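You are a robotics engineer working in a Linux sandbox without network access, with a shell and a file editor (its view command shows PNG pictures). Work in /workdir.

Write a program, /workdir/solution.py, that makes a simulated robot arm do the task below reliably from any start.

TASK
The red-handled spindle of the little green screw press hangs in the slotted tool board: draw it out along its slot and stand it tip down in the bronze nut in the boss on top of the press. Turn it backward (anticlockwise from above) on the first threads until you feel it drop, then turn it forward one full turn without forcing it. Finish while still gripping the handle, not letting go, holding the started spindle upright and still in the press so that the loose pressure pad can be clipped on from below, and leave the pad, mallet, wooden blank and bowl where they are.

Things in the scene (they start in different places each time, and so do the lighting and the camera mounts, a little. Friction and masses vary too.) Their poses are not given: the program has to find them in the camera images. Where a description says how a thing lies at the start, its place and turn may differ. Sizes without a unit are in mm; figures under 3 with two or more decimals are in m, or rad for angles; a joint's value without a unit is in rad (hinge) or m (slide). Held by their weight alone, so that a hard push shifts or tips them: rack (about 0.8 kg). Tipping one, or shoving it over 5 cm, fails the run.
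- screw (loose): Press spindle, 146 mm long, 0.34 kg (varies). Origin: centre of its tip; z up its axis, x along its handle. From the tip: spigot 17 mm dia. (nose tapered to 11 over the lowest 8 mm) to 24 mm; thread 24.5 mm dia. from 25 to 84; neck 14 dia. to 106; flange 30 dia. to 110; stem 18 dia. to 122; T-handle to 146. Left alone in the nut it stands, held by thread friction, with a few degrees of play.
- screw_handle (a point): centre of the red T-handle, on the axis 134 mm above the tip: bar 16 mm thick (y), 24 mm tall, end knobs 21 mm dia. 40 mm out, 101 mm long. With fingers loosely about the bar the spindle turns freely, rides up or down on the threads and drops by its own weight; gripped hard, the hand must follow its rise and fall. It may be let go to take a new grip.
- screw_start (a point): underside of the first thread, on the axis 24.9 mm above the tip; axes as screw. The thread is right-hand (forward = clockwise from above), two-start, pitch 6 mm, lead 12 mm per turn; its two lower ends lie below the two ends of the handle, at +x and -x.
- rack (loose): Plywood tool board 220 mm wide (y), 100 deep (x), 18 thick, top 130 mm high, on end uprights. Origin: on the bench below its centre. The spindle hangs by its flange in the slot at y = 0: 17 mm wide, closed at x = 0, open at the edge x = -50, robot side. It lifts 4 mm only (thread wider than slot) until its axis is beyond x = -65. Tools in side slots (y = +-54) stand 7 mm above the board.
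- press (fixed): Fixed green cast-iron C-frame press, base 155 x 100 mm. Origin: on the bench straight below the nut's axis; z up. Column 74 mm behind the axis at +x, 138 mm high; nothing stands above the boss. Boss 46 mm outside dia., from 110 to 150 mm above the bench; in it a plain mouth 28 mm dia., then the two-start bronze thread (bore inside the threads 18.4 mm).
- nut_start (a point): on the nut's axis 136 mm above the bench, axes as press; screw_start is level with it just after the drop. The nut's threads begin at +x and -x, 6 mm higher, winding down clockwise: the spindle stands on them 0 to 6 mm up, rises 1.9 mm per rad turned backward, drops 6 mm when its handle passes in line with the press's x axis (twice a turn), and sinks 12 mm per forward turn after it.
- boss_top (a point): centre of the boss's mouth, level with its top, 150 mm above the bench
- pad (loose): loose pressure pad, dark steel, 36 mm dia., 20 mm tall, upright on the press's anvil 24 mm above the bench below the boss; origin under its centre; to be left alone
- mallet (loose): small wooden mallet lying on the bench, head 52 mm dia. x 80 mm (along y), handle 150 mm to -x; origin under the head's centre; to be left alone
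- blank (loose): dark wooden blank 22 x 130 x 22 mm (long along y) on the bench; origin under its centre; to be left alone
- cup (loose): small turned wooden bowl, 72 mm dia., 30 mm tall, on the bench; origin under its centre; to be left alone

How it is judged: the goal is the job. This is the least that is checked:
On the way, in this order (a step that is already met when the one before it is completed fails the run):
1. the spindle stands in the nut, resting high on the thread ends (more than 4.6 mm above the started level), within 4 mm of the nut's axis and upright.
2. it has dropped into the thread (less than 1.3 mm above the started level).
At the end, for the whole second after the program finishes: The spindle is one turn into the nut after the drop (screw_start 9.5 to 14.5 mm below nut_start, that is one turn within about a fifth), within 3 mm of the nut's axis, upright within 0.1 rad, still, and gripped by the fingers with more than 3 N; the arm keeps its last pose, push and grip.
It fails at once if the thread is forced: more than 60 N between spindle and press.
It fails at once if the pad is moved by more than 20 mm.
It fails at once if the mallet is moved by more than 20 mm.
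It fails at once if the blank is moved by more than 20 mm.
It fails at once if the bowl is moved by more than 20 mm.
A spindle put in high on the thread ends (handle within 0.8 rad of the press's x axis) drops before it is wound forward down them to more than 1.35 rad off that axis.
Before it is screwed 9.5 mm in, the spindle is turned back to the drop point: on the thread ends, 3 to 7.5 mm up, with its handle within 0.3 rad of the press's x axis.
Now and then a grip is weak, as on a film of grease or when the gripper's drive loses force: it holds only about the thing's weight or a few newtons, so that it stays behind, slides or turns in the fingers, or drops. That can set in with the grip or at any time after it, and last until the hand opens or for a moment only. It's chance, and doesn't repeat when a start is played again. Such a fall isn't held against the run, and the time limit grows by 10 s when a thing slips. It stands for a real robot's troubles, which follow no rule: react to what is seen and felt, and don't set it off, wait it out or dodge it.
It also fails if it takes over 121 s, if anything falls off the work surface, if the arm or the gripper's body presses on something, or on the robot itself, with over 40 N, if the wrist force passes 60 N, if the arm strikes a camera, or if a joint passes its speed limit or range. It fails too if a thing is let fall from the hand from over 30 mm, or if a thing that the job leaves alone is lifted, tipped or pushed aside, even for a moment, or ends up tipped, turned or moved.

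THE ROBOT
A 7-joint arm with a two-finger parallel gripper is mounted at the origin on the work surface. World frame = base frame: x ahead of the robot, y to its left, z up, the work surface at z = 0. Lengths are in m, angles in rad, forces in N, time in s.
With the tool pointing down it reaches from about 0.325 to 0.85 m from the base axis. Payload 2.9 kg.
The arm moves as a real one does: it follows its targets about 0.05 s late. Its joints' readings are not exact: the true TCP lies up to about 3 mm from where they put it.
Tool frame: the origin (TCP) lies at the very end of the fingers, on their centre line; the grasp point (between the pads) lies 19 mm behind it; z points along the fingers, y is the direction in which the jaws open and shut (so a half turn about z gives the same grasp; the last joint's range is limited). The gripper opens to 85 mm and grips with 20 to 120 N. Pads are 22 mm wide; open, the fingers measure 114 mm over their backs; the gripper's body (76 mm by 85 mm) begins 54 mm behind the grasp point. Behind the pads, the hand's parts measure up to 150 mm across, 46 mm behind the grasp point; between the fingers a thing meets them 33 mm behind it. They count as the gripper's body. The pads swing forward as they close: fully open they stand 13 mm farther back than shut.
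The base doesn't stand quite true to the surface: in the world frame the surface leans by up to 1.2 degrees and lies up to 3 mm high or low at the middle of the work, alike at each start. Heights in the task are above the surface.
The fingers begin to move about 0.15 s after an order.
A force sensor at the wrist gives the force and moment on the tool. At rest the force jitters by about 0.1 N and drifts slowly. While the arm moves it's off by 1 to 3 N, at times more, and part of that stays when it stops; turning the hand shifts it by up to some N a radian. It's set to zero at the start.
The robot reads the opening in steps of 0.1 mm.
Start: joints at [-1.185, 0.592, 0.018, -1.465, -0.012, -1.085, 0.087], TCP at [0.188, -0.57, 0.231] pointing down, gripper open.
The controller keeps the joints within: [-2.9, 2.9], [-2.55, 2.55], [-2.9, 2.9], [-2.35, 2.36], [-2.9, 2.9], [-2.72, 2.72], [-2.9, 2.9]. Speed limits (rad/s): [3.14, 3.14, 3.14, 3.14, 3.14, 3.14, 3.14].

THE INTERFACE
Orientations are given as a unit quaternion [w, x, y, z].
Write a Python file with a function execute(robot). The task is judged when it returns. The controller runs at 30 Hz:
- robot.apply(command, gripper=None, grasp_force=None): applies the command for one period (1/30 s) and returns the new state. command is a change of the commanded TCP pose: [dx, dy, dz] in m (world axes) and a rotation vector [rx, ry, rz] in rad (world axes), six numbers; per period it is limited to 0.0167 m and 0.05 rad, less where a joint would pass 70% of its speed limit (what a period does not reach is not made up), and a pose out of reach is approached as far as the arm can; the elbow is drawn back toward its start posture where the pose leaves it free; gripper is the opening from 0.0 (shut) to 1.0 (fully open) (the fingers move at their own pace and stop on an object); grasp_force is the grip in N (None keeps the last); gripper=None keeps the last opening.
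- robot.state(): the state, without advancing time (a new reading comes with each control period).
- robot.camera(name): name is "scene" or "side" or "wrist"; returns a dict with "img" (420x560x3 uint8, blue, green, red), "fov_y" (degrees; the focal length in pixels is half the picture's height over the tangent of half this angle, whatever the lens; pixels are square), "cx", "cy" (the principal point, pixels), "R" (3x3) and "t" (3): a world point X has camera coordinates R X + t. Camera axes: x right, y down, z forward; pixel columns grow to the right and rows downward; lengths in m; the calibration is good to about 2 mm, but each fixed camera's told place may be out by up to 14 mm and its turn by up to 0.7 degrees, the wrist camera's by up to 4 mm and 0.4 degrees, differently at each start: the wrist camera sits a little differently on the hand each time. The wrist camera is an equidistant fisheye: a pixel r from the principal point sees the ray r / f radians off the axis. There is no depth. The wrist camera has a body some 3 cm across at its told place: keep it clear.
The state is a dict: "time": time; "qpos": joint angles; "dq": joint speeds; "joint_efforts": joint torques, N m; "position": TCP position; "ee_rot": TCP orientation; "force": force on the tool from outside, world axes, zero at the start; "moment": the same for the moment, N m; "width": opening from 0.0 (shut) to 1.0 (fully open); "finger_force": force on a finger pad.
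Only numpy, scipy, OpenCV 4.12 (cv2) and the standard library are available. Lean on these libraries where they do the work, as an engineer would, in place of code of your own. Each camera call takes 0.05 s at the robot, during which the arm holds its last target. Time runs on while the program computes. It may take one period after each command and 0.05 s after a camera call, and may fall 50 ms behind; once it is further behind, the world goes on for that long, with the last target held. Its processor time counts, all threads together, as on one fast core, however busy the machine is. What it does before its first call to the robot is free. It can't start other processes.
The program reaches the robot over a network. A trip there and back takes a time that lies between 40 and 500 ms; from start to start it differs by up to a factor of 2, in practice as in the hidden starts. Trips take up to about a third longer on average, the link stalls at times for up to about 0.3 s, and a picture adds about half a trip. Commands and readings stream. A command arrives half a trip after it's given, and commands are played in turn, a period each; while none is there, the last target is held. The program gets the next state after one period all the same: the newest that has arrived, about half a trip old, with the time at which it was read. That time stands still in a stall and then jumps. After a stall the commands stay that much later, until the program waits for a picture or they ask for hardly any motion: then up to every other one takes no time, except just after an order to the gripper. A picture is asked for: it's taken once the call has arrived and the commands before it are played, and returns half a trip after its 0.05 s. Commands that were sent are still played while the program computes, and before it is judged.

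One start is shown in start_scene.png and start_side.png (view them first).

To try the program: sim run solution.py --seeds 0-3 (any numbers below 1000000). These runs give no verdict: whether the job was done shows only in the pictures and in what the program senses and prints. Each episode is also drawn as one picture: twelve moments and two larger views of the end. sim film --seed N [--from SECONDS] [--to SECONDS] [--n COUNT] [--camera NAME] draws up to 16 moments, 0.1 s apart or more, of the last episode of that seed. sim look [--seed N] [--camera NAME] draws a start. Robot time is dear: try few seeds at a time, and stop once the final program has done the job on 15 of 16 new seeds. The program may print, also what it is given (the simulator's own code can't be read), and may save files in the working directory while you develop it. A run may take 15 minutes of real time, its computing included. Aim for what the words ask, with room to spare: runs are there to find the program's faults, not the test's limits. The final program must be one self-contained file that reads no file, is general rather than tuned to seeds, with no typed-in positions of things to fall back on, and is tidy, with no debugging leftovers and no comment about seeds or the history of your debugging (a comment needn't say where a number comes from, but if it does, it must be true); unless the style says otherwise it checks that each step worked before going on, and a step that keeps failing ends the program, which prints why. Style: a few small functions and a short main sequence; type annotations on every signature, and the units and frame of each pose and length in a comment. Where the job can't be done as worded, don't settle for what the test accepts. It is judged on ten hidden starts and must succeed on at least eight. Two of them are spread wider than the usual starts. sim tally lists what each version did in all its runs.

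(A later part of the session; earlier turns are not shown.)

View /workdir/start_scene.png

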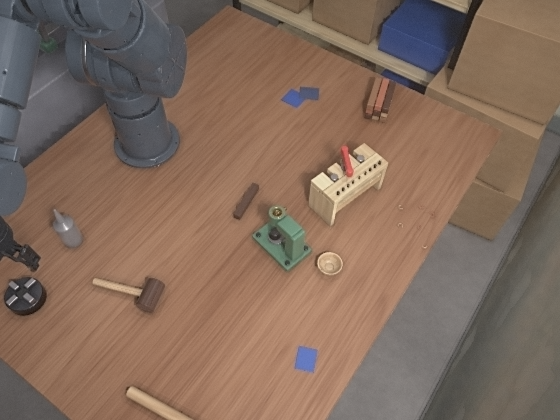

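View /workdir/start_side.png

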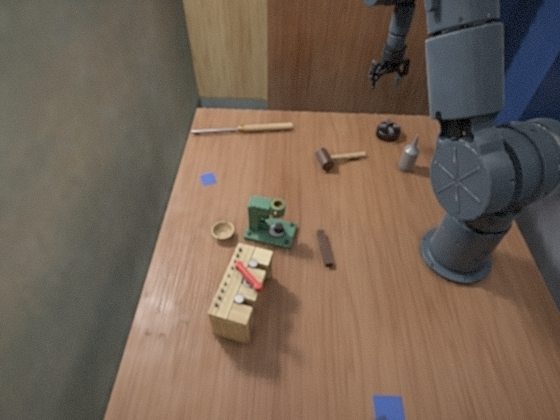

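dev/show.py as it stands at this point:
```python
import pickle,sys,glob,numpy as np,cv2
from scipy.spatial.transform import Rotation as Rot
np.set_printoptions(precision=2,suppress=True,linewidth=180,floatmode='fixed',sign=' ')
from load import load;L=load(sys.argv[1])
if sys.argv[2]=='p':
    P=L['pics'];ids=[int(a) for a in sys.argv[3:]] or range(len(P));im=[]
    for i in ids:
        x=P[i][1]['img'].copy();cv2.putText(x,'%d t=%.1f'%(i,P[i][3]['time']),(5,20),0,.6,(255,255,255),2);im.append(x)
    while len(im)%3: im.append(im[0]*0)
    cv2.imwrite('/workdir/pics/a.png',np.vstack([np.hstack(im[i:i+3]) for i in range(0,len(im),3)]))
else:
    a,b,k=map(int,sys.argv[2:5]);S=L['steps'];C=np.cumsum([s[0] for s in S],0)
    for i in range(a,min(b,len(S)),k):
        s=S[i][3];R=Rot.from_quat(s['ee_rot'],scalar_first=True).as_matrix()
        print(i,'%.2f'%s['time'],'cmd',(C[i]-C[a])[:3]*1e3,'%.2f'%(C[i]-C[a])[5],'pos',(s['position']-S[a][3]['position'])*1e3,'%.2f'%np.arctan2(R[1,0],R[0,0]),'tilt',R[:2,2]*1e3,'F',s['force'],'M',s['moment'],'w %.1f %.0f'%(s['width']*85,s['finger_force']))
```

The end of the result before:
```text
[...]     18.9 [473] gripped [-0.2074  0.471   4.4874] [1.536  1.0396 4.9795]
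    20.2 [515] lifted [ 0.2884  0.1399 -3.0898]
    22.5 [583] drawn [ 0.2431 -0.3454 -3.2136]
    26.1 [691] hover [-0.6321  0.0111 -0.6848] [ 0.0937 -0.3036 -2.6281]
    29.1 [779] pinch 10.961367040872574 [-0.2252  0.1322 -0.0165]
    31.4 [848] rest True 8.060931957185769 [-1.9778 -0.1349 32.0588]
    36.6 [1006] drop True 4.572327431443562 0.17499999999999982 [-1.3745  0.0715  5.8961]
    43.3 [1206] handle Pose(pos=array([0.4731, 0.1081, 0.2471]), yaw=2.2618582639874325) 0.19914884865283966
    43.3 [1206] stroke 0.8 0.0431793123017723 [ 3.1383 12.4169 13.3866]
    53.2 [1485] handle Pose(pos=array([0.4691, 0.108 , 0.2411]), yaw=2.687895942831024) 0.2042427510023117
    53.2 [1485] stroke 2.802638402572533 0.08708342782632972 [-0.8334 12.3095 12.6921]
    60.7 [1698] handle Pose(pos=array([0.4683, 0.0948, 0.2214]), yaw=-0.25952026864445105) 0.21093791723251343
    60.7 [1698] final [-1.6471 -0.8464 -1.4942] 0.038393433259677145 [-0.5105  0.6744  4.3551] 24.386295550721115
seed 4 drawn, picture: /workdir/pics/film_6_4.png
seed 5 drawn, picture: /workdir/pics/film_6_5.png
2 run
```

```bash
cd /workdir; python3 dev/show.py 3 p 2 3 4 6 7 9; python3 dev/show.py 2 300 552 6 | cut -c1-190; echo; python3 dev/show.py 2 870 1090 5; echo; python3 dev/show.py 3 750 1020 5
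```

View /workdir/pics/a.png

```text
300 12.83 cmd [ 0.00  0.00  0.00] 0.00 pos [ 0.00  0.00  0.00] -0.04 tilt [-0.36  0.16] F [ 0.64 -0.07 -0.15] M [ 0.00 -0.01  0.00] w 85.0 0
306 13.03 cmd [-3.34  0.62 -3.03] 0.00 pos [ 0.17  0.02  0.19] -0.04 tilt [-0.13  0.22] F [ 0.31  0.01  0.07] M [-0.00  0.01  0.00] w 85.0 0
312 13.23 cmd [-7.12  1.22 -6.38] 0.00 pos [-0.26 -0.13 -0.04] -0.04 tilt [-0.73 -0.03] F [ 1.09  0.72  0.35] M [ 0.01 -0.07  0.00] w 85.0 0
318 13.43 cmd [-11.00   1.78  -9.59] 0.00 pos [-5.50  0.63 -6.14] -0.04 tilt [-2.55 -1.93] F [ 0.78  0.96  0.03] M [ 0.04  0.00  0.00] w 85.0 0
324 13.63 cmd [-15.03   2.11 -12.58] 0.00 pos [-10.02   1.79  -9.56] -0.04 tilt [-1.25 -1.56] F [ 0.21  0.84  0.01] M [ 0.02 -0.01  0.00] w 85.0 0
330 13.83 cmd [-18.98   1.99 -15.65] 0.00 pos [-14.06   2.73 -11.91] -0.04 tilt [ 0.27 -0.58] F [ 0.87 -0.04  0.16] M [ 0.00 -0.01  0.02] w 85.0 0
336 14.04 cmd [-22.89   1.68 -18.75] 0.00 pos [-18.37   2.80 -15.29] -0.04 tilt [ 0.07 -0.27] F [ 0.67  0.85  0.29] M [ 0.01 -0.01 -0.00] w 85.0 0
342 14.24 cmd [-26.82   1.35 -21.83] 0.00 pos [-22.28   2.49 -18.47] -0.04 tilt [ 0.06 -0.14] F [ 0.60 -0.08 -0.07] M [ 0.01 -0.01  0.00] w 85.0 0
348 14.44 cmd [-30.78   1.05 -24.87] 0.00 pos [-26.20   2.16 -21.55] -0.04 tilt [ 0.10 -0.06] F [ 0.85 -0.80  0.62] M [-0.00 -0.01 -0.01] w 85.0 0
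354 14.63 cmd [-34.75   0.77 -27.90] 0.00 pos [-29.99   1.88 -24.47] -0.04 tilt [ 0.12 -0.03] F [ 0.44  0.24  0.56] M [ 0.01 -0.01  0.00] w 85.0 0
360 14.82 cmd [-38.72   0.51 -30.92] 0.00 pos [-33.79   1.61 -27.38] -0.04 tilt [ 0.12 -0.02] F [ 0.60 -0.67 -0.07] M [ 0.01 -0.01  0.01] w 85.0 0
366 15.04 cmd [-41.61   0.31 -33.11] 0.00 pos [-38.10   1.31 -30.65] -0.04 tilt [ 0.12 -0.01] F [ 0.39 -0.54 -0.01] M [-0.01 -0.01 -0.01] w 85.0 0
372 15.23 cmd [-42.04   0.27 -33.44] 0.00 pos [-41.66   1.09 -33.30] -0.04 tilt [-0.11 -0.06] F [ 0.65 -0.31 -0.07] M [ 0.01 -0.00 -0.00] w 85.0 0
378 15.44 cmd [-42.04   0.27 -33.44] 0.00 pos [-42.67   1.02 -34.06] -0.04 tilt [ 0.13 -0.02] F [ 0.40  0.14  0.34] M [ 0.00 -0.00 -0.00] w 85.0 0
384 15.64 cmd [-42.04   0.27 -33.44] 0.00 pos [-42.79   0.90 -33.99] -0.04 tilt [ 0.13 -0.01] F [ 0.51  0.04  0.28] M [-0.00 -0.02  0.01] w 85.0 0
390 15.84 cmd [-42.37   0.26 -33.69] 0.00 pos [-42.92   0.89 -33.94] -0.04 tilt [ 0.12 -0.00] F [ 0.21  0.02  0.15] M [ 0.01 -0.00  0.00] w 85.0 0
396 16.03 cmd [-42.96   0.22 -34.13] 0.00 pos [-43.03   0.87 -33.89] -0.04 tilt [ 0.13 -0.00] F [ 0.35 -0.08  0.20] M [ 0.01  0.00  0.00] w 85.0 0
402 16.23 cmd [-42.96   0.22 -34.13] 0.00 pos [-42.47   1.31 -33.79] -0.04 tilt [ 2.41  0.70] F [-0.13  0.05  0.13] M [ 0.00 -0.01  0.01] w 85.0 0
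408 16.43 cmd [-42.96   0.22 -34.13] 0.00 pos [-42.38   1.30 -33.75] -0.04 tilt [ 2.95  0.86] F [-0.01 -0.25 -0.01] M [ 0.01  0.01 -0.00] w 85.0 0
414 16.63 cmd [-42.96   0.22 -34.13] 0.00 pos [-42.45   1.27 -33.70] -0.04 tilt [ 2.99  0.87] F [ 0.38 -0.22 -0.03] M [-0.01  0.01  0.00] w 78.4 0
420 16.84 cmd [-42.96   0.22 -34.13] 0.00 pos [-43.43   0.98 -34.12] -0.04 tilt [ 1.46  0.42] F [-0.31  0.01 -0.03] M [ 0.00  0.02  0.01] w 48.8 0
426 17.02 cmd [-42.96   0.22 -34.13] 0.00 pos [-43.53   0.95 -34.10] -0.04 tilt [ 1.45  0.40] F [ 0.36 -0.11 -0.02] M [ 0.01  0.02 -0.00] w 20.1 0
432 17.24 cmd [-42.96   0.22 -34.13] 0.00 pos [-43.46   0.85 -33.97] -0.04 tilt [ 1.75  0.15] F [ 0.44 -0.09  1.08] M [ 0.04 -0.03  0.01] w 15.0 41
438 17.43 cmd [-42.96   0.22 -34.13] 0.00 pos [-43.55   0.91 -33.98] -0.04 tilt [ 1.74  0.50] F [ 0.69 -0.54  0.34] M [-0.07 -0.13 -0.00] w 15.0 41
444 17.64 cmd [-42.96   0.22 -34.13] 0.00 pos [-43.63   0.94 -33.97] -0.04 tilt [ 1.72  0.67] F [ 1.00 -0.18  0.23] M [ 0.00 -0.15  0.01] w 15.0 41
450 17.82 cmd [-43.68   0.18 -34.02] 0.00 pos [-43.57   0.92 -34.06] -0.04 tilt [ 1.39  0.11] F [-1.54  1.29 14.11] M [ 0.32  0.43 -0.02] w 15.0 43
456 18.03 cmd [-46.95  -0.00 -33.53] 0.00 pos [-43.58   0.92 -34.05] -0.04 tilt [ 1.54 -0.14] F [-1.06  1.47 12.81] M [ 0.36  0.31 -0.01] w 15.0 43
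462 18.23 cmd [-50.85  -0.23 -32.95] 0.00 pos [-43.69   0.95 -34.04] -0.04 tilt [ 2.19 -0.29] F [ 2.85 -0.28  9.68] M [ 0.01 -0.50 -0.01] w 15.0 42
468 18.43 cmd [-52.85  -0.34 -32.65] 0.00 pos [-45.03   0.76 -34.20] -0.04 tilt [ 4.53 -1.47] F [  6.55   1.95  31.98] M [ 0.55 -1.47  0.00] w 15.0 45
474 18.64 cmd [-52.94  -0.33 -32.43] 0.00 pos [-47.94   0.49 -34.17] -0.04 tilt [ 4.51 -1.75] F [  7.85   1.25  26.92] M [ 0.35 -1.81  0.01] w 15.0 45
480 18.83 cmd [-52.95  -0.28 -32.04] 0.00 pos [-48.38   0.47 -34.10] -0.04 tilt [ 4.36 -1.78] F [  8.40   1.51  26.39] M [ 0.43 -1.94  0.00] w 15.0 45
486 19.02 cmd [-52.95  -0.23 -31.65] 0.00 pos [-48.46   0.47 -34.08] -0.04 tilt [ 4.33 -1.79] F [  8.35   1.51  26.16] M [ 0.41 -1.97  0.01] w 15.0 44
492 19.23 cmd [-54.21  -0.26 -31.27] 0.00 pos [-48.99   0.36 -34.22] -0.04 tilt [ 3.31 -2.05] F [  5.77   1.64  30.36] M [ 0.44 -1.60  0.01] w 15.0 45
498 19.43 cmd [-59.91  -0.51 -30.85] 0.00 pos [-49.14   0.36 -34.19] -0.04 tilt [ 3.18 -2.09] F [  6.37   0.59  24.82] M [ 0.20 -1.48 -0.01] w 15.0 44
504 19.63 cmd [-66.87  -0.85 -30.45] 0.00 pos [-54.88   0.03 -34.22] -0.04 tilt [-1.06 -2.68] F [  6.08   0.50  21.81] M [ 0.34 -1.41  0.01] w 15.0 44
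510 19.84 cmd [-73.83  -1.18 -30.02] 0.00 pos [-63.15  -0.34 -34.25] -0.04 tilt [-3.09 -2.87] F [ 4.47 -0.34 13.47] M [ 0.12 -0.98  0.01] w 15.0 43
516 20.03 cmd [-80.79  -1.55 -29.59] 0.00 pos [-70.53  -0.65 -34.32] -0.04 tilt [-4.73 -3.03] F [  4.58   0.27  11.12] M [ 0.14 -0.87 -0.01] w 15.0 43
522 20.23 cmd [-87.74  -1.94 -29.14] 0.00 pos [-78.36  -1.01 -34.37] -0.04 tilt [-6.72 -3.28] F [ 3.19  0.96  8.17] M [ 0.12 -0.63  0.03] w 15.0 42
528 20.43 cmd [-94.70  -2.34 -28.68] 0.00 pos [-85.88  -1.40 -34.47] -0.04 tilt [-8.61 -3.51] F [ 2.88 -0.53  3.03] M [ 0.04 -0.46  0.00] w 15.0 41
534 20.62 cmd [-100.90   -2.71  -28.25] 0.00 pos [-94.37  -1.81 -32.68] -0.04 tilt [-7.54 -2.29] F [ 0.31 -0.22 -2.79] M [ 0.00 -0.01 -0.00] w 15.0 41
540 20.82 cmd [-102.80   -2.88  -28.64] 0.00 pos [-99.72  -1.87 -29.31] -0.04 tilt [-1.11 -0.34] F [ 0.15 -0.48 -2.49] M [ 0.00  0.00 -0.01] w 15.0 41
546 21.03 cmd [-102.81   -2.89  -28.77] 0.00 pos [-103.44   -2.05  -28.84] -0.04 tilt [ 0.02  0.02] F [-0.36  0.29 -2.81] M [ 0.01  0.02 -0.01] w 15.0 41

870 31.82 cmd [ 0.00  0.00  0.00] 0.00 pos [ 0.00  0.00  0.00] -1.03 tilt [-0.56 -0.02] F [-0.16  0.62 -2.80] M [ 0.23  0.10 -0.00] w 15.7 12
875 32.00 cmd [ 0.01  0.00 -0.67] 0.00 pos [ 0.03  0.04 -0.42] -1.03 tilt [-0.15 -0.04] F [-0.05  0.42 -2.70] M [ 0.24  0.12  0.00] w 15.7 12
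880 32.16 cmd [ 0.02  0.00 -1.33] 0.00 pos [ 0.10  0.06 -0.76] -1.03 tilt [ 0.29 -0.09] F [-0.47  0.72 -3.15] M [ 0.25  0.13  0.01] w 15.7 12
885 32.33 cmd [ 0.01 -0.01 -2.00] 0.00 pos [ 0.15  0.07 -1.14] -1.03 tilt [ 0.76 -0.15] F [-0.31  0.76 -3.01] M [ 0.28  0.14 -0.01] w 15.7 12
890 32.50 cmd [-0.01 -0.01 -2.40] 0.00 pos [ 0.34 -0.14 -1.81] -1.03 tilt [ 0.49 -0.51] F [-1.59  1.56  5.02] M [ 0.49  0.40 -0.03] w 15.7 13
895 32.67 cmd [-0.01 -0.01 -2.40] 0.00 pos [ 0.54 -0.41 -1.94] -1.03 tilt [ 1.29 -1.07] F [-1.57  1.97  9.13] M [ 0.47  0.50 -0.01] w 15.7 14
900 32.83 cmd [-0.01 -0.01 -2.40] 0.00 pos [ 0.61 -0.49 -1.96] -1.03 tilt [ 1.46 -1.23] F [-1.83  1.88 10.25] M [ 0.50  0.54 -0.03] w 15.7 14
905 33.01 cmd [-0.01 -0.01 -2.40] 0.02 pos [ 0.64 -0.52 -1.97] -1.03 tilt [ 1.43 -1.24] F [-2.05  1.83 10.46] M [ 0.51  0.58 -0.01] w 15.7 14
910 33.17 cmd [-0.01 -0.01 -2.40] 0.06 pos [ 0.69 -0.58 -1.98] -1.03 tilt [ 1.47 -1.33] F [-2.02  1.90 10.53] M [ 0.47  0.58 -0.01] w 15.7 14
915 33.34 cmd [-0.01 -0.01 -2.27] 0.10 pos [ 1.00 -1.17 -2.20] -1.00 tilt [ 0.85 -2.46] F [-2.00  1.59 20.29] M [ 0.39  0.57 -0.07] w 15.7 15
920 33.50 cmd [-0.01 -0.01 -1.71] 0.14 pos [ 1.41 -1.97 -2.58] -0.96 tilt [ 0.26 -3.49] F [-2.63  1.84 29.50] M [ 0.27  0.47 -0.11] w 15.7 16
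925 33.67 cmd [-0.01 -0.01 -0.80] 0.18 pos [ 1.51 -2.58 -3.55] -0.92 tilt [-1.30 -3.99] F [-0.49  0.58 31.59] M [-0.00  0.26 -0.16] w 15.7 17
930 33.84 cmd [-0.01 -0.01  0.20] 0.23 pos [ 1.69 -2.58 -4.49] -0.88 tilt [-2.69 -3.59] F [  0.04   0.97  30.99] M [ 0.00  0.21 -0.15] w 15.7 17
935 33.99 cmd [-0.01 -0.01  1.04] 0.27 pos [ 1.70 -2.40 -4.34] -0.84 tilt [-2.55 -3.13] F [-0.38 -0.65 24.26] M [-0.13  0.09 -0.13] w 15.7 16
940 34.17 cmd [-0.01 -0.01  1.53] 0.31 pos [ 1.75 -2.29 -4.14] -0.79 tilt [-2.40 -2.73] F [-0.30 -1.30 19.38] M [-0.24  0.10 -0.11] w 15.7 16
945 34.33 cmd [-0.01 -0.01  1.86] 0.35 pos [ 1.81 -2.19 -3.99] -0.75 tilt [-2.31 -2.41] F [-0.61 -1.50 16.72] M [-0.28  0.10 -0.11] w 15.7 15
950 34.50 cmd [-0.01 -0.01  2.06] 0.39 pos [ 1.86 -2.10 -3.85] -0.71 tilt [-2.24 -2.17] F [-0.29 -1.38 15.85] M [-0.29  0.08 -0.10] w 15.7 15
955 34.67 cmd [-0.01 -0.01  2.23] 0.43 pos [ 1.88 -2.03 -3.75] -0.67 tilt [-2.23 -1.98] F [-0.17 -1.46 14.84] M [-0.29  0.04 -0.08] w 15.7 15
960 34.84 cmd [-0.01 -0.01  2.33] 0.48 pos [ 1.86 -1.97 -3.69] -0.63 tilt [-2.29 -1.81] F [-0.82 -0.59 13.10] M [-0.29 -0.01 -0.07] w 15.7 15
965 35.00 cmd [-0.01 -0.01  2.39] 0.52 pos [ 1.85 -1.90 -3.64] -0.59 tilt [-2.35 -1.64] F [ 0.27 -0.91 13.23] M [-0.28 -0.09 -0.07] w 15.7 15
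970 35.16 cmd [-0.01 -0.01  2.45] 0.56 pos [ 1.87 -1.78 -3.65] -0.55 tilt [-2.39 -1.42] F [-0.13 -0.48 12.38] M [-0.26 -0.15 -0.06] w 15.7 15
975 35.34 cmd [-0.01 -0.01  2.18] 0.58 pos [ 0.54 -0.57 -5.72] -0.50 tilt [-6.23  1.18] F [ 1.38 -1.51 -5.92] M [-0.34 -0.46  0.04] w 15.7 12
980 35.51 cmd [-0.01 -0.01  1.52] 0.58 pos [ 0.79 -0.02 -2.29] -0.46 tilt [-1.64  0.88] F [-0.05 -0.04 -2.37] M [ 0.00  0.01  0.00] w 15.7 12
985 35.67 cmd [-0.01 -0.01  0.85] 0.58 pos [ 1.25 -0.11  0.41] -0.45 tilt [ 2.32 -0.12] F [-0.59  0.04 -2.95] M [ 0.02  0.27  0.01] w 15.7 12
990 35.83 cmd [-0.01 -0.01  0.18] 0.58 pos [ 0.76 -1.12  0.47] -0.44 tilt [ 2.10 -1.04] F [ 0.17  1.55 -3.00] M [ 0.47  0.10 -0.00] w 15.7 12
995 36.00 cmd [-0.01 -0.01 -0.48] 0.58 pos [-0.32 -1.69  0.80] -0.45 tilt [ 2.03 -1.73] F [ 1.56  1.68 -3.35] M [ 0.64 -0.28  0.02] w 15.7 13
1000 36.17 cmd [-0.01 -0.01 -1.15] 0.58 pos [-0.93 -0.95  1.07] -0.45 tilt [ 1.92 -2.06] F [ 1.91  0.67 -3.55] M [ 0.27 -0.42  0.00] w 15.7 13
1005 36.33 cmd [-0.01 -0.01 -1.82] 0.58 pos [-1.31 -0.40  1.14] -0.45 tilt [ 1.89 -1.94] F [ 2.22  0.47 -2.38] M [ 0.09 -0.58  0.00] w 15.7 13
1010 36.50 cmd [-0.01 -0.01 -2.48] 0.58 pos [-0.96 -0.19 -1.21] -0.45 tilt [-0.85 -0.83] F [ 2.13 -0.45 -2.88] M [-0.06 -0.54  0.00] w 15.7 13
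1015 36.67 cmd [-0.01 -0.01 -3.15] 0.58 pos [-1.21  0.05 -2.83] -0.45 tilt [-3.14 -0.02] F [ 2.09 -0.29 -2.40] M [-0.08 -0.58 -0.01] w 15.7 13
1020 36.83 cmd [-0.01 -0.01 -3.82] 0.58 pos [-1.45  0.21 -3.39] -0.45 tilt [-4.05  0.31] F [ 2.09 -0.17 -2.42] M [-0.03 -0.58 -0.00] w 15.7 13
1025 37.00 cmd [-0.01 -0.01 -4.48] 0.58 pos [-1.68  0.43 -4.00] -0.45 tilt [-4.86  0.66] F [ 1.90  0.18 -2.09] M [ 0.09 -0.56  0.02] w 15.7 13
1030 37.16 cmd [-0.01 -0.01 -5.15] 0.58 pos [-1.10  0.27 -4.92] -0.45 tilt [-3.03  0.45] F [ 0.42  0.58 -1.97] M [ 0.20 -0.08  0.03] w 15.7 13
1035 37.27 cmd [-0.01 -0.01 -5.82] 0.58 pos [-0.92  0.20 -5.44] -0.45 tilt [-2.45  0.30] F [-0.13  0.60 -1.81] M [ 0.18  0.01  0.05] w 15.7 13
1040 37.50 cmd [-0.01 -0.01 -6.48] 0.58 pos [-0.75  0.14 -6.65] -0.45 tilt [-1.97  0.25] F [ 0.54 -0.01 -3.79] M [ 0.06 -0.03  0.01] w 15.7 12
1045 37.67 cmd [-0.01 -0.01 -7.15] 0.58 pos [-0.07 -0.07 -6.22] -0.45 tilt [-0.69 -0.07] F [ 0.10 -0.13 -4.91] M [-0.08  0.12  0.05] w 15.7 12
1050 37.83 cmd [-0.01 -0.01 -7.82] 0.58 pos [ 0.28 -0.16 -6.09] -0.45 tilt [ 1.26 -0.40] F [-0.76  0.03 -2.74] M [ 0.03  0.31  0.03] w 15.7 12
1055 38.00 cmd [-0.01 -0.01 -8.48] 0.58 pos [ 0.32  0.11 -7.66] -0.45 tilt [ 0.27 -0.00] F [-0.23  0.01 -3.30] M [ 0.03  0.13  0.01] w 15.7 12
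1060 38.16 cmd [-0.06 -0.02 -9.15] 0.58 pos [ 0.30  0.06 -8.22] -0.45 tilt [ 0.28 -0.06] F [-0.19 -0.04 -2.98] M [ 0.03  0.09 -0.00] w 15.7 12
1065 38.34 cmd [-0.11 -0.03 -9.82] 0.58 pos [ 0.33 -0.01 -8.63] -0.45 tilt [ 0.57 -0.21] F [-0.28  0.03 -1.05] M [ 0.08  0.19  0.00] w 15.7 13
1070 38.50 cmd [ -0.16  -0.01 -10.48] 0.58 pos [ 0.42 -0.11 -8.83] -0.45 tilt [ 1.01 -0.44] F [-1.13  0.67  3.19] M [ 0.21  0.39  0.01] w 15.7 13
1075 38.67 cmd [ -0.16  -0.01 -10.48] 0.58 pos [ 0.62 -0.25 -9.00] -0.45 tilt [ 1.69 -0.76] F [-1.78  0.98  8.52] M [ 0.37  0.59  0.01] w 15.7 14
1080 38.83 cmd [ -0.16  -0.01 -10.48] 0.58 pos [ 0.85 -0.39 -9.13] -0.45 tilt [ 2.54 -1.14] F [-2.31  1.52 11.68] M [ 0.44  0.66 -0.01] w 15.7 14
1085 39.01 cmd [ -0.16  -0.01 -10.48] 0.58 pos [ 0.95 -0.45 -9.22] -0.45 tilt [ 3.07 -1.38] F [-2.11  1.82 14.08] M [ 0.50  0.61 -0.01] w 15.7 15

750 28.12 cmd [ 0.00  0.00  0.00] 0.00 pos [ 0.00  0.00  0.00] -0.75 tilt [-0.03 -0.03] F [-0.08 -0.34 -2.57] M [-0.02 -0.00 -0.00] w 14.9 40
755 28.28 cmd [ 0.04  0.01 -1.00] 0.00 pos [ 0.06  0.02 -0.95] -0.75 tilt [-0.03 -0.03] F [ 0.10 -0.06 -3.14] M [-0.04 -0.02 -0.00] w 14.9 40
760 28.45 cmd [ 0.04  0.01 -1.20] 0.00 pos [ 0.10  0.03 -1.95] -0.75 tilt [-0.04 -0.04] F [ 0.28 -0.30 -2.70] M [-0.02 -0.01  0.01] w 14.9 40
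765 28.62 cmd [ 0.04  0.01 -1.20] 0.00 pos [ 0.14  0.04 -2.95] -0.75 tilt [-0.03 -0.03] F [-0.36 -0.28 -2.60] M [ 0.01 -0.01  0.00] w 14.9 40
770 28.77 cmd [ 0.04  0.01 -1.20] 0.00 pos [ 0.08  0.02 -3.19] -0.75 tilt [-0.20 -0.10] F [-0.38 -0.16 -2.43] M [ 0.01 -0.01  0.01] w 15.6 16
775 28.96 cmd [ 0.04  0.01 -1.20] 0.00 pos [ 0.00 -0.01 -3.16] -0.75 tilt [-0.17 -0.08] F [-0.06 -0.19 -2.53] M [-0.02  0.00 -0.00] w 15.7 11
780 29.12 cmd [ 0.06  0.02 -2.00] 0.00 pos [-0.07 -0.03 -3.15] -0.75 tilt [-0.17 -0.07] F [-0.03 -0.08 -2.62] M [-0.01  0.01  0.00] w 15.7 11
785 29.29 cmd [ 0.12  0.04 -4.00] 0.00 pos [-0.12 -0.05 -3.12] -0.75 tilt [-0.16 -0.05] F [-0.03 -0.09 -2.63] M [-0.00  0.01 -0.01] w 15.7 11
790 29.46 cmd [ 0.20  0.06 -6.00] 0.00 pos [-0.06 -0.02 -3.54] -0.75 tilt [-0.39 -0.07] F [-0.75 -0.23 -2.12] M [-0.02  0.07  0.01] w 15.7 11
795 29.62 cmd [ 0.09  0.03 -8.00] 0.00 pos [ 0.79  0.29 -6.00] -0.75 tilt [ 0.59  0.11] F [-0.15 -0.08 -2.72] M [-0.01  0.03  0.00] w 15.7 11
800 29.79 cmd [  0.05   0.01 -10.00] 0.00 pos [ 0.35  0.09 -8.24] -0.75 tilt [-0.19 -0.13] F [-0.42 -0.09 -2.73] M [-0.02  0.00  0.02] w 15.7 11
805 29.96 cmd [  0.02   0.01 -12.00] 0.00 pos [  0.23   0.07 -10.13] -0.75 tilt [ 0.02 -0.02] F [ 0.63 -0.30 -2.66] M [-0.03 -0.01  0.00] w 15.7 11
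810 30.12 cmd [  0.03   0.01 -14.00] 0.00 pos [  0.18   0.05 -12.00] -0.75 tilt [ 0.06 -0.01] F [ 0.24  0.24 -2.70] M [-0.01 -0.02  0.00] w 15.7 11
815 30.29 cmd [  0.03   0.01 -16.00] 0.00 pos [  0.12   0.04 -14.15] -0.75 tilt [-0.04 -0.04] F [ 0.15  0.04 -2.34] M [-0.01 -0.01 -0.02] w 15.7 11
820 30.45 cmd [  0.05   0.02 -18.00] 0.00 pos [  0.14   0.04 -16.04] -0.75 tilt [-0.02 -0.03] F [ 0.17 -0.02 -2.35] M [ 0.00 -0.02 -0.01] w 15.7 11
825 30.62 cmd [  0.06   0.02 -20.00] 0.00 pos [  0.14   0.04 -18.04] -0.75 tilt [-0.03 -0.04] F [ 0.40 -0.04 -2.31] M [-0.02 -0.01 -0.01] w 15.7 11
830 30.78 cmd [  0.08   0.02 -22.00] 0.00 pos [  0.16   0.05 -20.04] -0.75 tilt [-0.02 -0.03] F [ 0.20 -0.14 -2.72] M [-0.02 -0.01 -0.00] w 15.7 11
835 30.96 cmd [  0.08   0.03 -22.80] 0.00 pos [  1.17  -0.12 -20.70] -0.75 tilt [ 2.45 -0.09] F [-1.79  0.02 14.64] M [ 0.04  0.51 -0.04] w 15.7 13
840 31.12 cmd [  0.08   0.03 -22.80] 0.00 pos [  2.53  -0.37 -21.16] -0.75 tilt [ 5.88 -0.16] F [-2.31 -0.91 24.70] M [-0.13  0.57 -0.03] w 15.7 15
845 31.28 cmd [  0.08   0.03 -22.80] 0.00 pos [  3.05  -0.56 -21.43] -0.75 tilt [ 7.19 -0.29] F [-1.88 -0.54 29.23] M [-0.11  0.53 -0.02] w 15.7 16
850 31.45 cmd [  0.08   0.03 -22.29] 0.02 pos [  3.04  -0.57 -21.43] -0.75 tilt [ 7.22 -0.38] F [-1.87 -0.43 29.17] M [-0.10  0.52 -0.04] w 15.7 16
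855 31.62 cmd [  0.08   0.03 -21.46] 0.07 pos [  3.01  -0.59 -21.42] -0.75 tilt [ 7.24 -0.46] F [-1.87 -0.49 28.82] M [-0.08  0.52 -0.04] w 15.7 16
860 31.78 cmd [  0.08   0.03 -20.64] 0.11 pos [  3.04  -0.59 -21.40] -0.72 tilt [ 7.30 -0.42] F [-1.81 -0.87 28.85] M [-0.05  0.51 -0.14] w 15.7 16
865 31.93 cmd [  0.08   0.03 -19.63] 0.15 pos [  2.92   0.60 -21.62] -0.69 tilt [ 6.97  0.26] F [ 0.41 -1.64 38.59] M [-0.70  0.15 -0.18] w 15.7 20
870 32.12 cmd [  0.08   0.03 -18.12] 0.19 pos [  3.74   1.27 -21.92] -0.64 tilt [ 6.51  0.61] F [-1.43 -2.19 47.10] M [-0.56  0.42 -0.25] w 15.7 23
875 32.29 cmd [  0.08   0.03 -16.46] 0.23 pos [  3.89   1.65 -21.86] -0.60 tilt [ 6.53  1.11] F [-0.16 -1.69 38.86] M [-0.62  0.24 -0.19] w 15.7 22
880 32.45 cmd [  0.08   0.03 -15.35] 0.27 pos [  3.74   2.02 -21.58] -0.56 tilt [ 6.62  1.89] F [-0.46 -1.43 28.56] M [-0.62  0.23 -0.14] w 15.7 21
885 32.61 cmd [  0.08   0.03 -14.74] 0.32 pos [  3.74   2.36 -21.21] -0.52 tilt [ 6.92  2.63] F [-0.22 -2.44 19.48] M [-0.69  0.27 -0.11] w 15.7 20
890 32.78 cmd [  0.08   0.03 -14.55] 0.36 pos [  3.33   2.53 -20.89] -0.47 tilt [ 5.88  2.87] F [ 0.43 -2.47 12.43] M [-0.67  0.11 -0.07] w 15.7 18
895 32.96 cmd [  0.08   0.03 -14.55] 0.40 pos [  3.00   2.68 -20.68] -0.43 tilt [ 4.88  3.02] F [ 0.20 -1.61  9.93] M [-0.57  0.00 -0.06] w 15.7 17
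900 33.12 cmd [  0.08   0.03 -14.55] 0.44 pos [  2.91   2.76 -20.60] -0.39 tilt [ 4.63  3.16] F [ 0.26 -2.09  9.76] M [-0.52 -0.03 -0.06] w 15.7 17
905 33.28 cmd [  0.08   0.03 -14.55] 0.48 pos [  2.89   2.83 -20.58] -0.35 tilt [ 4.51  3.29] F [ 0.82 -1.33 10.16] M [-0.43 -0.07 -0.03] w 15.7 16
910 33.45 cmd [  0.08   0.03 -14.55] 0.52 pos [  2.91   3.13 -20.70] -0.31 tilt [ 4.40  3.68] F [ 0.79 -1.34  8.54] M [-0.25 -0.35 -0.01] w 15.7 15
915 33.61 cmd [  0.08   0.03 -14.55] 0.57 pos [  2.88   3.18 -20.71] -0.27 tilt [ 4.27  3.79] F [ 1.90 -0.83  7.87] M [-0.17 -0.41 -0.03] w 15.7 15
920 33.78 cmd [  0.08   0.03 -14.55] 0.61 pos [  2.79   3.22 -20.76] -0.22 tilt [ 3.99  3.85] F [ 2.34 -1.52  7.17] M [-0.12 -0.48 -0.04] w 15.7 14
925 33.94 cmd [  0.08   0.03 -14.95] 0.62 pos [  1.24   2.68 -21.31] -0.18 tilt [ 0.21  2.12] F [ 1.07 -1.44 -1.90] M [-0.19 -0.35  0.04] w 15.7 12
930 34.12 cmd [  0.08   0.03 -15.61] 0.62 pos [  0.27   1.42 -18.34] -0.14 tilt [-0.38  1.38] F [-0.14  0.32 -2.39] M [ 0.02 -0.11  0.01] w 15.7 10
935 34.29 cmd [  0.08   0.03 -16.28] 0.62 pos [  0.40   0.82 -16.87] -0.12 tilt [ 1.04  1.50] F [ 0.55  0.30 -2.26] M [ 0.16 -0.14  0.01] w 15.7 10
940 34.46 cmd [  0.08   0.03 -16.95] 0.62 pos [  0.39   0.86 -16.93] -0.12 tilt [ 0.93  1.49] F [ 0.45  0.22 -2.77] M [ 0.14 -0.14  0.01] w 15.7 10
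945 34.60 cmd [  0.08   0.03 -17.61] 0.62 pos [  0.36  -1.80 -16.54] -0.13 tilt [ 1.77 -0.14] F [ 0.54  1.96 -3.26] M [ 0.77 -0.13  0.01] w 15.7 13
950 34.79 cmd [  0.08   0.03 -18.28] 0.62 pos [ -0.33  -1.95 -16.09] -0.12 tilt [ 2.69 -1.90] F [ 1.23  2.08 -2.88] M [ 0.86 -0.30  0.03] w 15.7 14
955 34.95 cmd [  0.08   0.03 -18.95] 0.62 pos [ -1.72  -1.36 -18.40] -0.12 tilt [-2.13 -2.01] F [ 1.95  1.57 -2.45] M [ 0.63 -0.60  0.01] w 15.7 13
960 35.12 cmd [  0.08   0.03 -19.61] 0.62 pos [ -3.01  -1.26 -20.64] -0.12 tilt [-6.94 -2.86] F [ 1.77  1.55 -1.50] M [ 0.56 -0.61  0.01] w 15.7 14
965 35.28 cmd [  0.08   0.03 -20.28] 0.62 pos [ -2.54  -0.87 -21.18] -0.12 tilt [-6.39 -2.25] F [ 1.10  0.57 -2.76] M [ 0.40 -0.32  0.02] w 15.7 14
970 35.44 cmd [  0.08   0.03 -20.95] 0.62 pos [ -1.45  -0.60 -21.61] -0.12 tilt [-3.82 -1.41] F [ 0.08  0.77 -2.33] M [ 0.28  0.02  0.02] w 15.7 13
975 35.62 cmd [  0.08   0.03 -21.61] 0.62 pos [ -0.55  -0.38 -22.13] -0.12 tilt [-1.74 -0.86] F [-0.39  0.13 -2.15] M [ 0.12  0.05  0.02] w 15.7 12
980 35.79 cmd [  0.08   0.03 -22.28] 0.62 pos [ -0.29  -0.23 -22.74] -0.12 tilt [-1.13 -0.55] F [-0.53 -0.07 -2.59] M [ 0.06  0.14  0.03] w 15.7 12
985 35.95 cmd [  0.08   0.03 -22.95] 0.62 pos [ -0.14  -0.14 -23.37] -0.12 tilt [-0.78 -0.39] F [-0.47 -0.48 -2.60] M [ 0.01  0.17  0.01] w 15.7 11
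990 36.12 cmd [  0.08   0.03 -23.61] 0.62 pos [ -0.01  -0.07 -24.01] -0.12 tilt [-0.47 -0.26] F [-0.33 -0.11 -2.96] M [ 0.00  0.21  0.00] w 15.7 11
995 36.29 cmd [  0.12   0.05 -24.28] 0.62 pos [  0.05  -0.02 -24.66] -0.12 tilt [-0.30 -0.17] F [-0.55 -0.11 -2.63] M [-0.03  0.23 -0.00] w 15.7 11
1000 36.46 cmd [  0.14   0.06 -24.95] 0.62 pos [  0.19   0.03 -25.25] -0.12 tilt [ 0.02 -0.10] F [-0.49 -0.27 -1.38] M [-0.03  0.25  0.01] w 15.7 11
1005 36.62 cmd [  0.12   0.07 -25.61] 0.62 pos [  0.59   0.10 -25.53] -0.12 tilt [ 0.94  0.06] F [-1.28 -0.23  3.27] M [ 0.03  0.32  0.00] w 15.7 11
1010 36.79 cmd [  0.12   0.07 -25.61] 0.62 pos [  1.06   0.18 -25.76] -0.12 tilt [ 2.05  0.24] F [-1.27 -0.24  8.47] M [ 0.16  0.38  0.01] w 15.7 12
1015 36.95 cmd [  0.12   0.07 -25.61] 0.62 pos [  1.58   0.25 -25.91] -0.12 tilt [ 3.28  0.40] F [-1.55  0.10 12.93] M [ 0.20  0.42 -0.00] w 15.7 12
```

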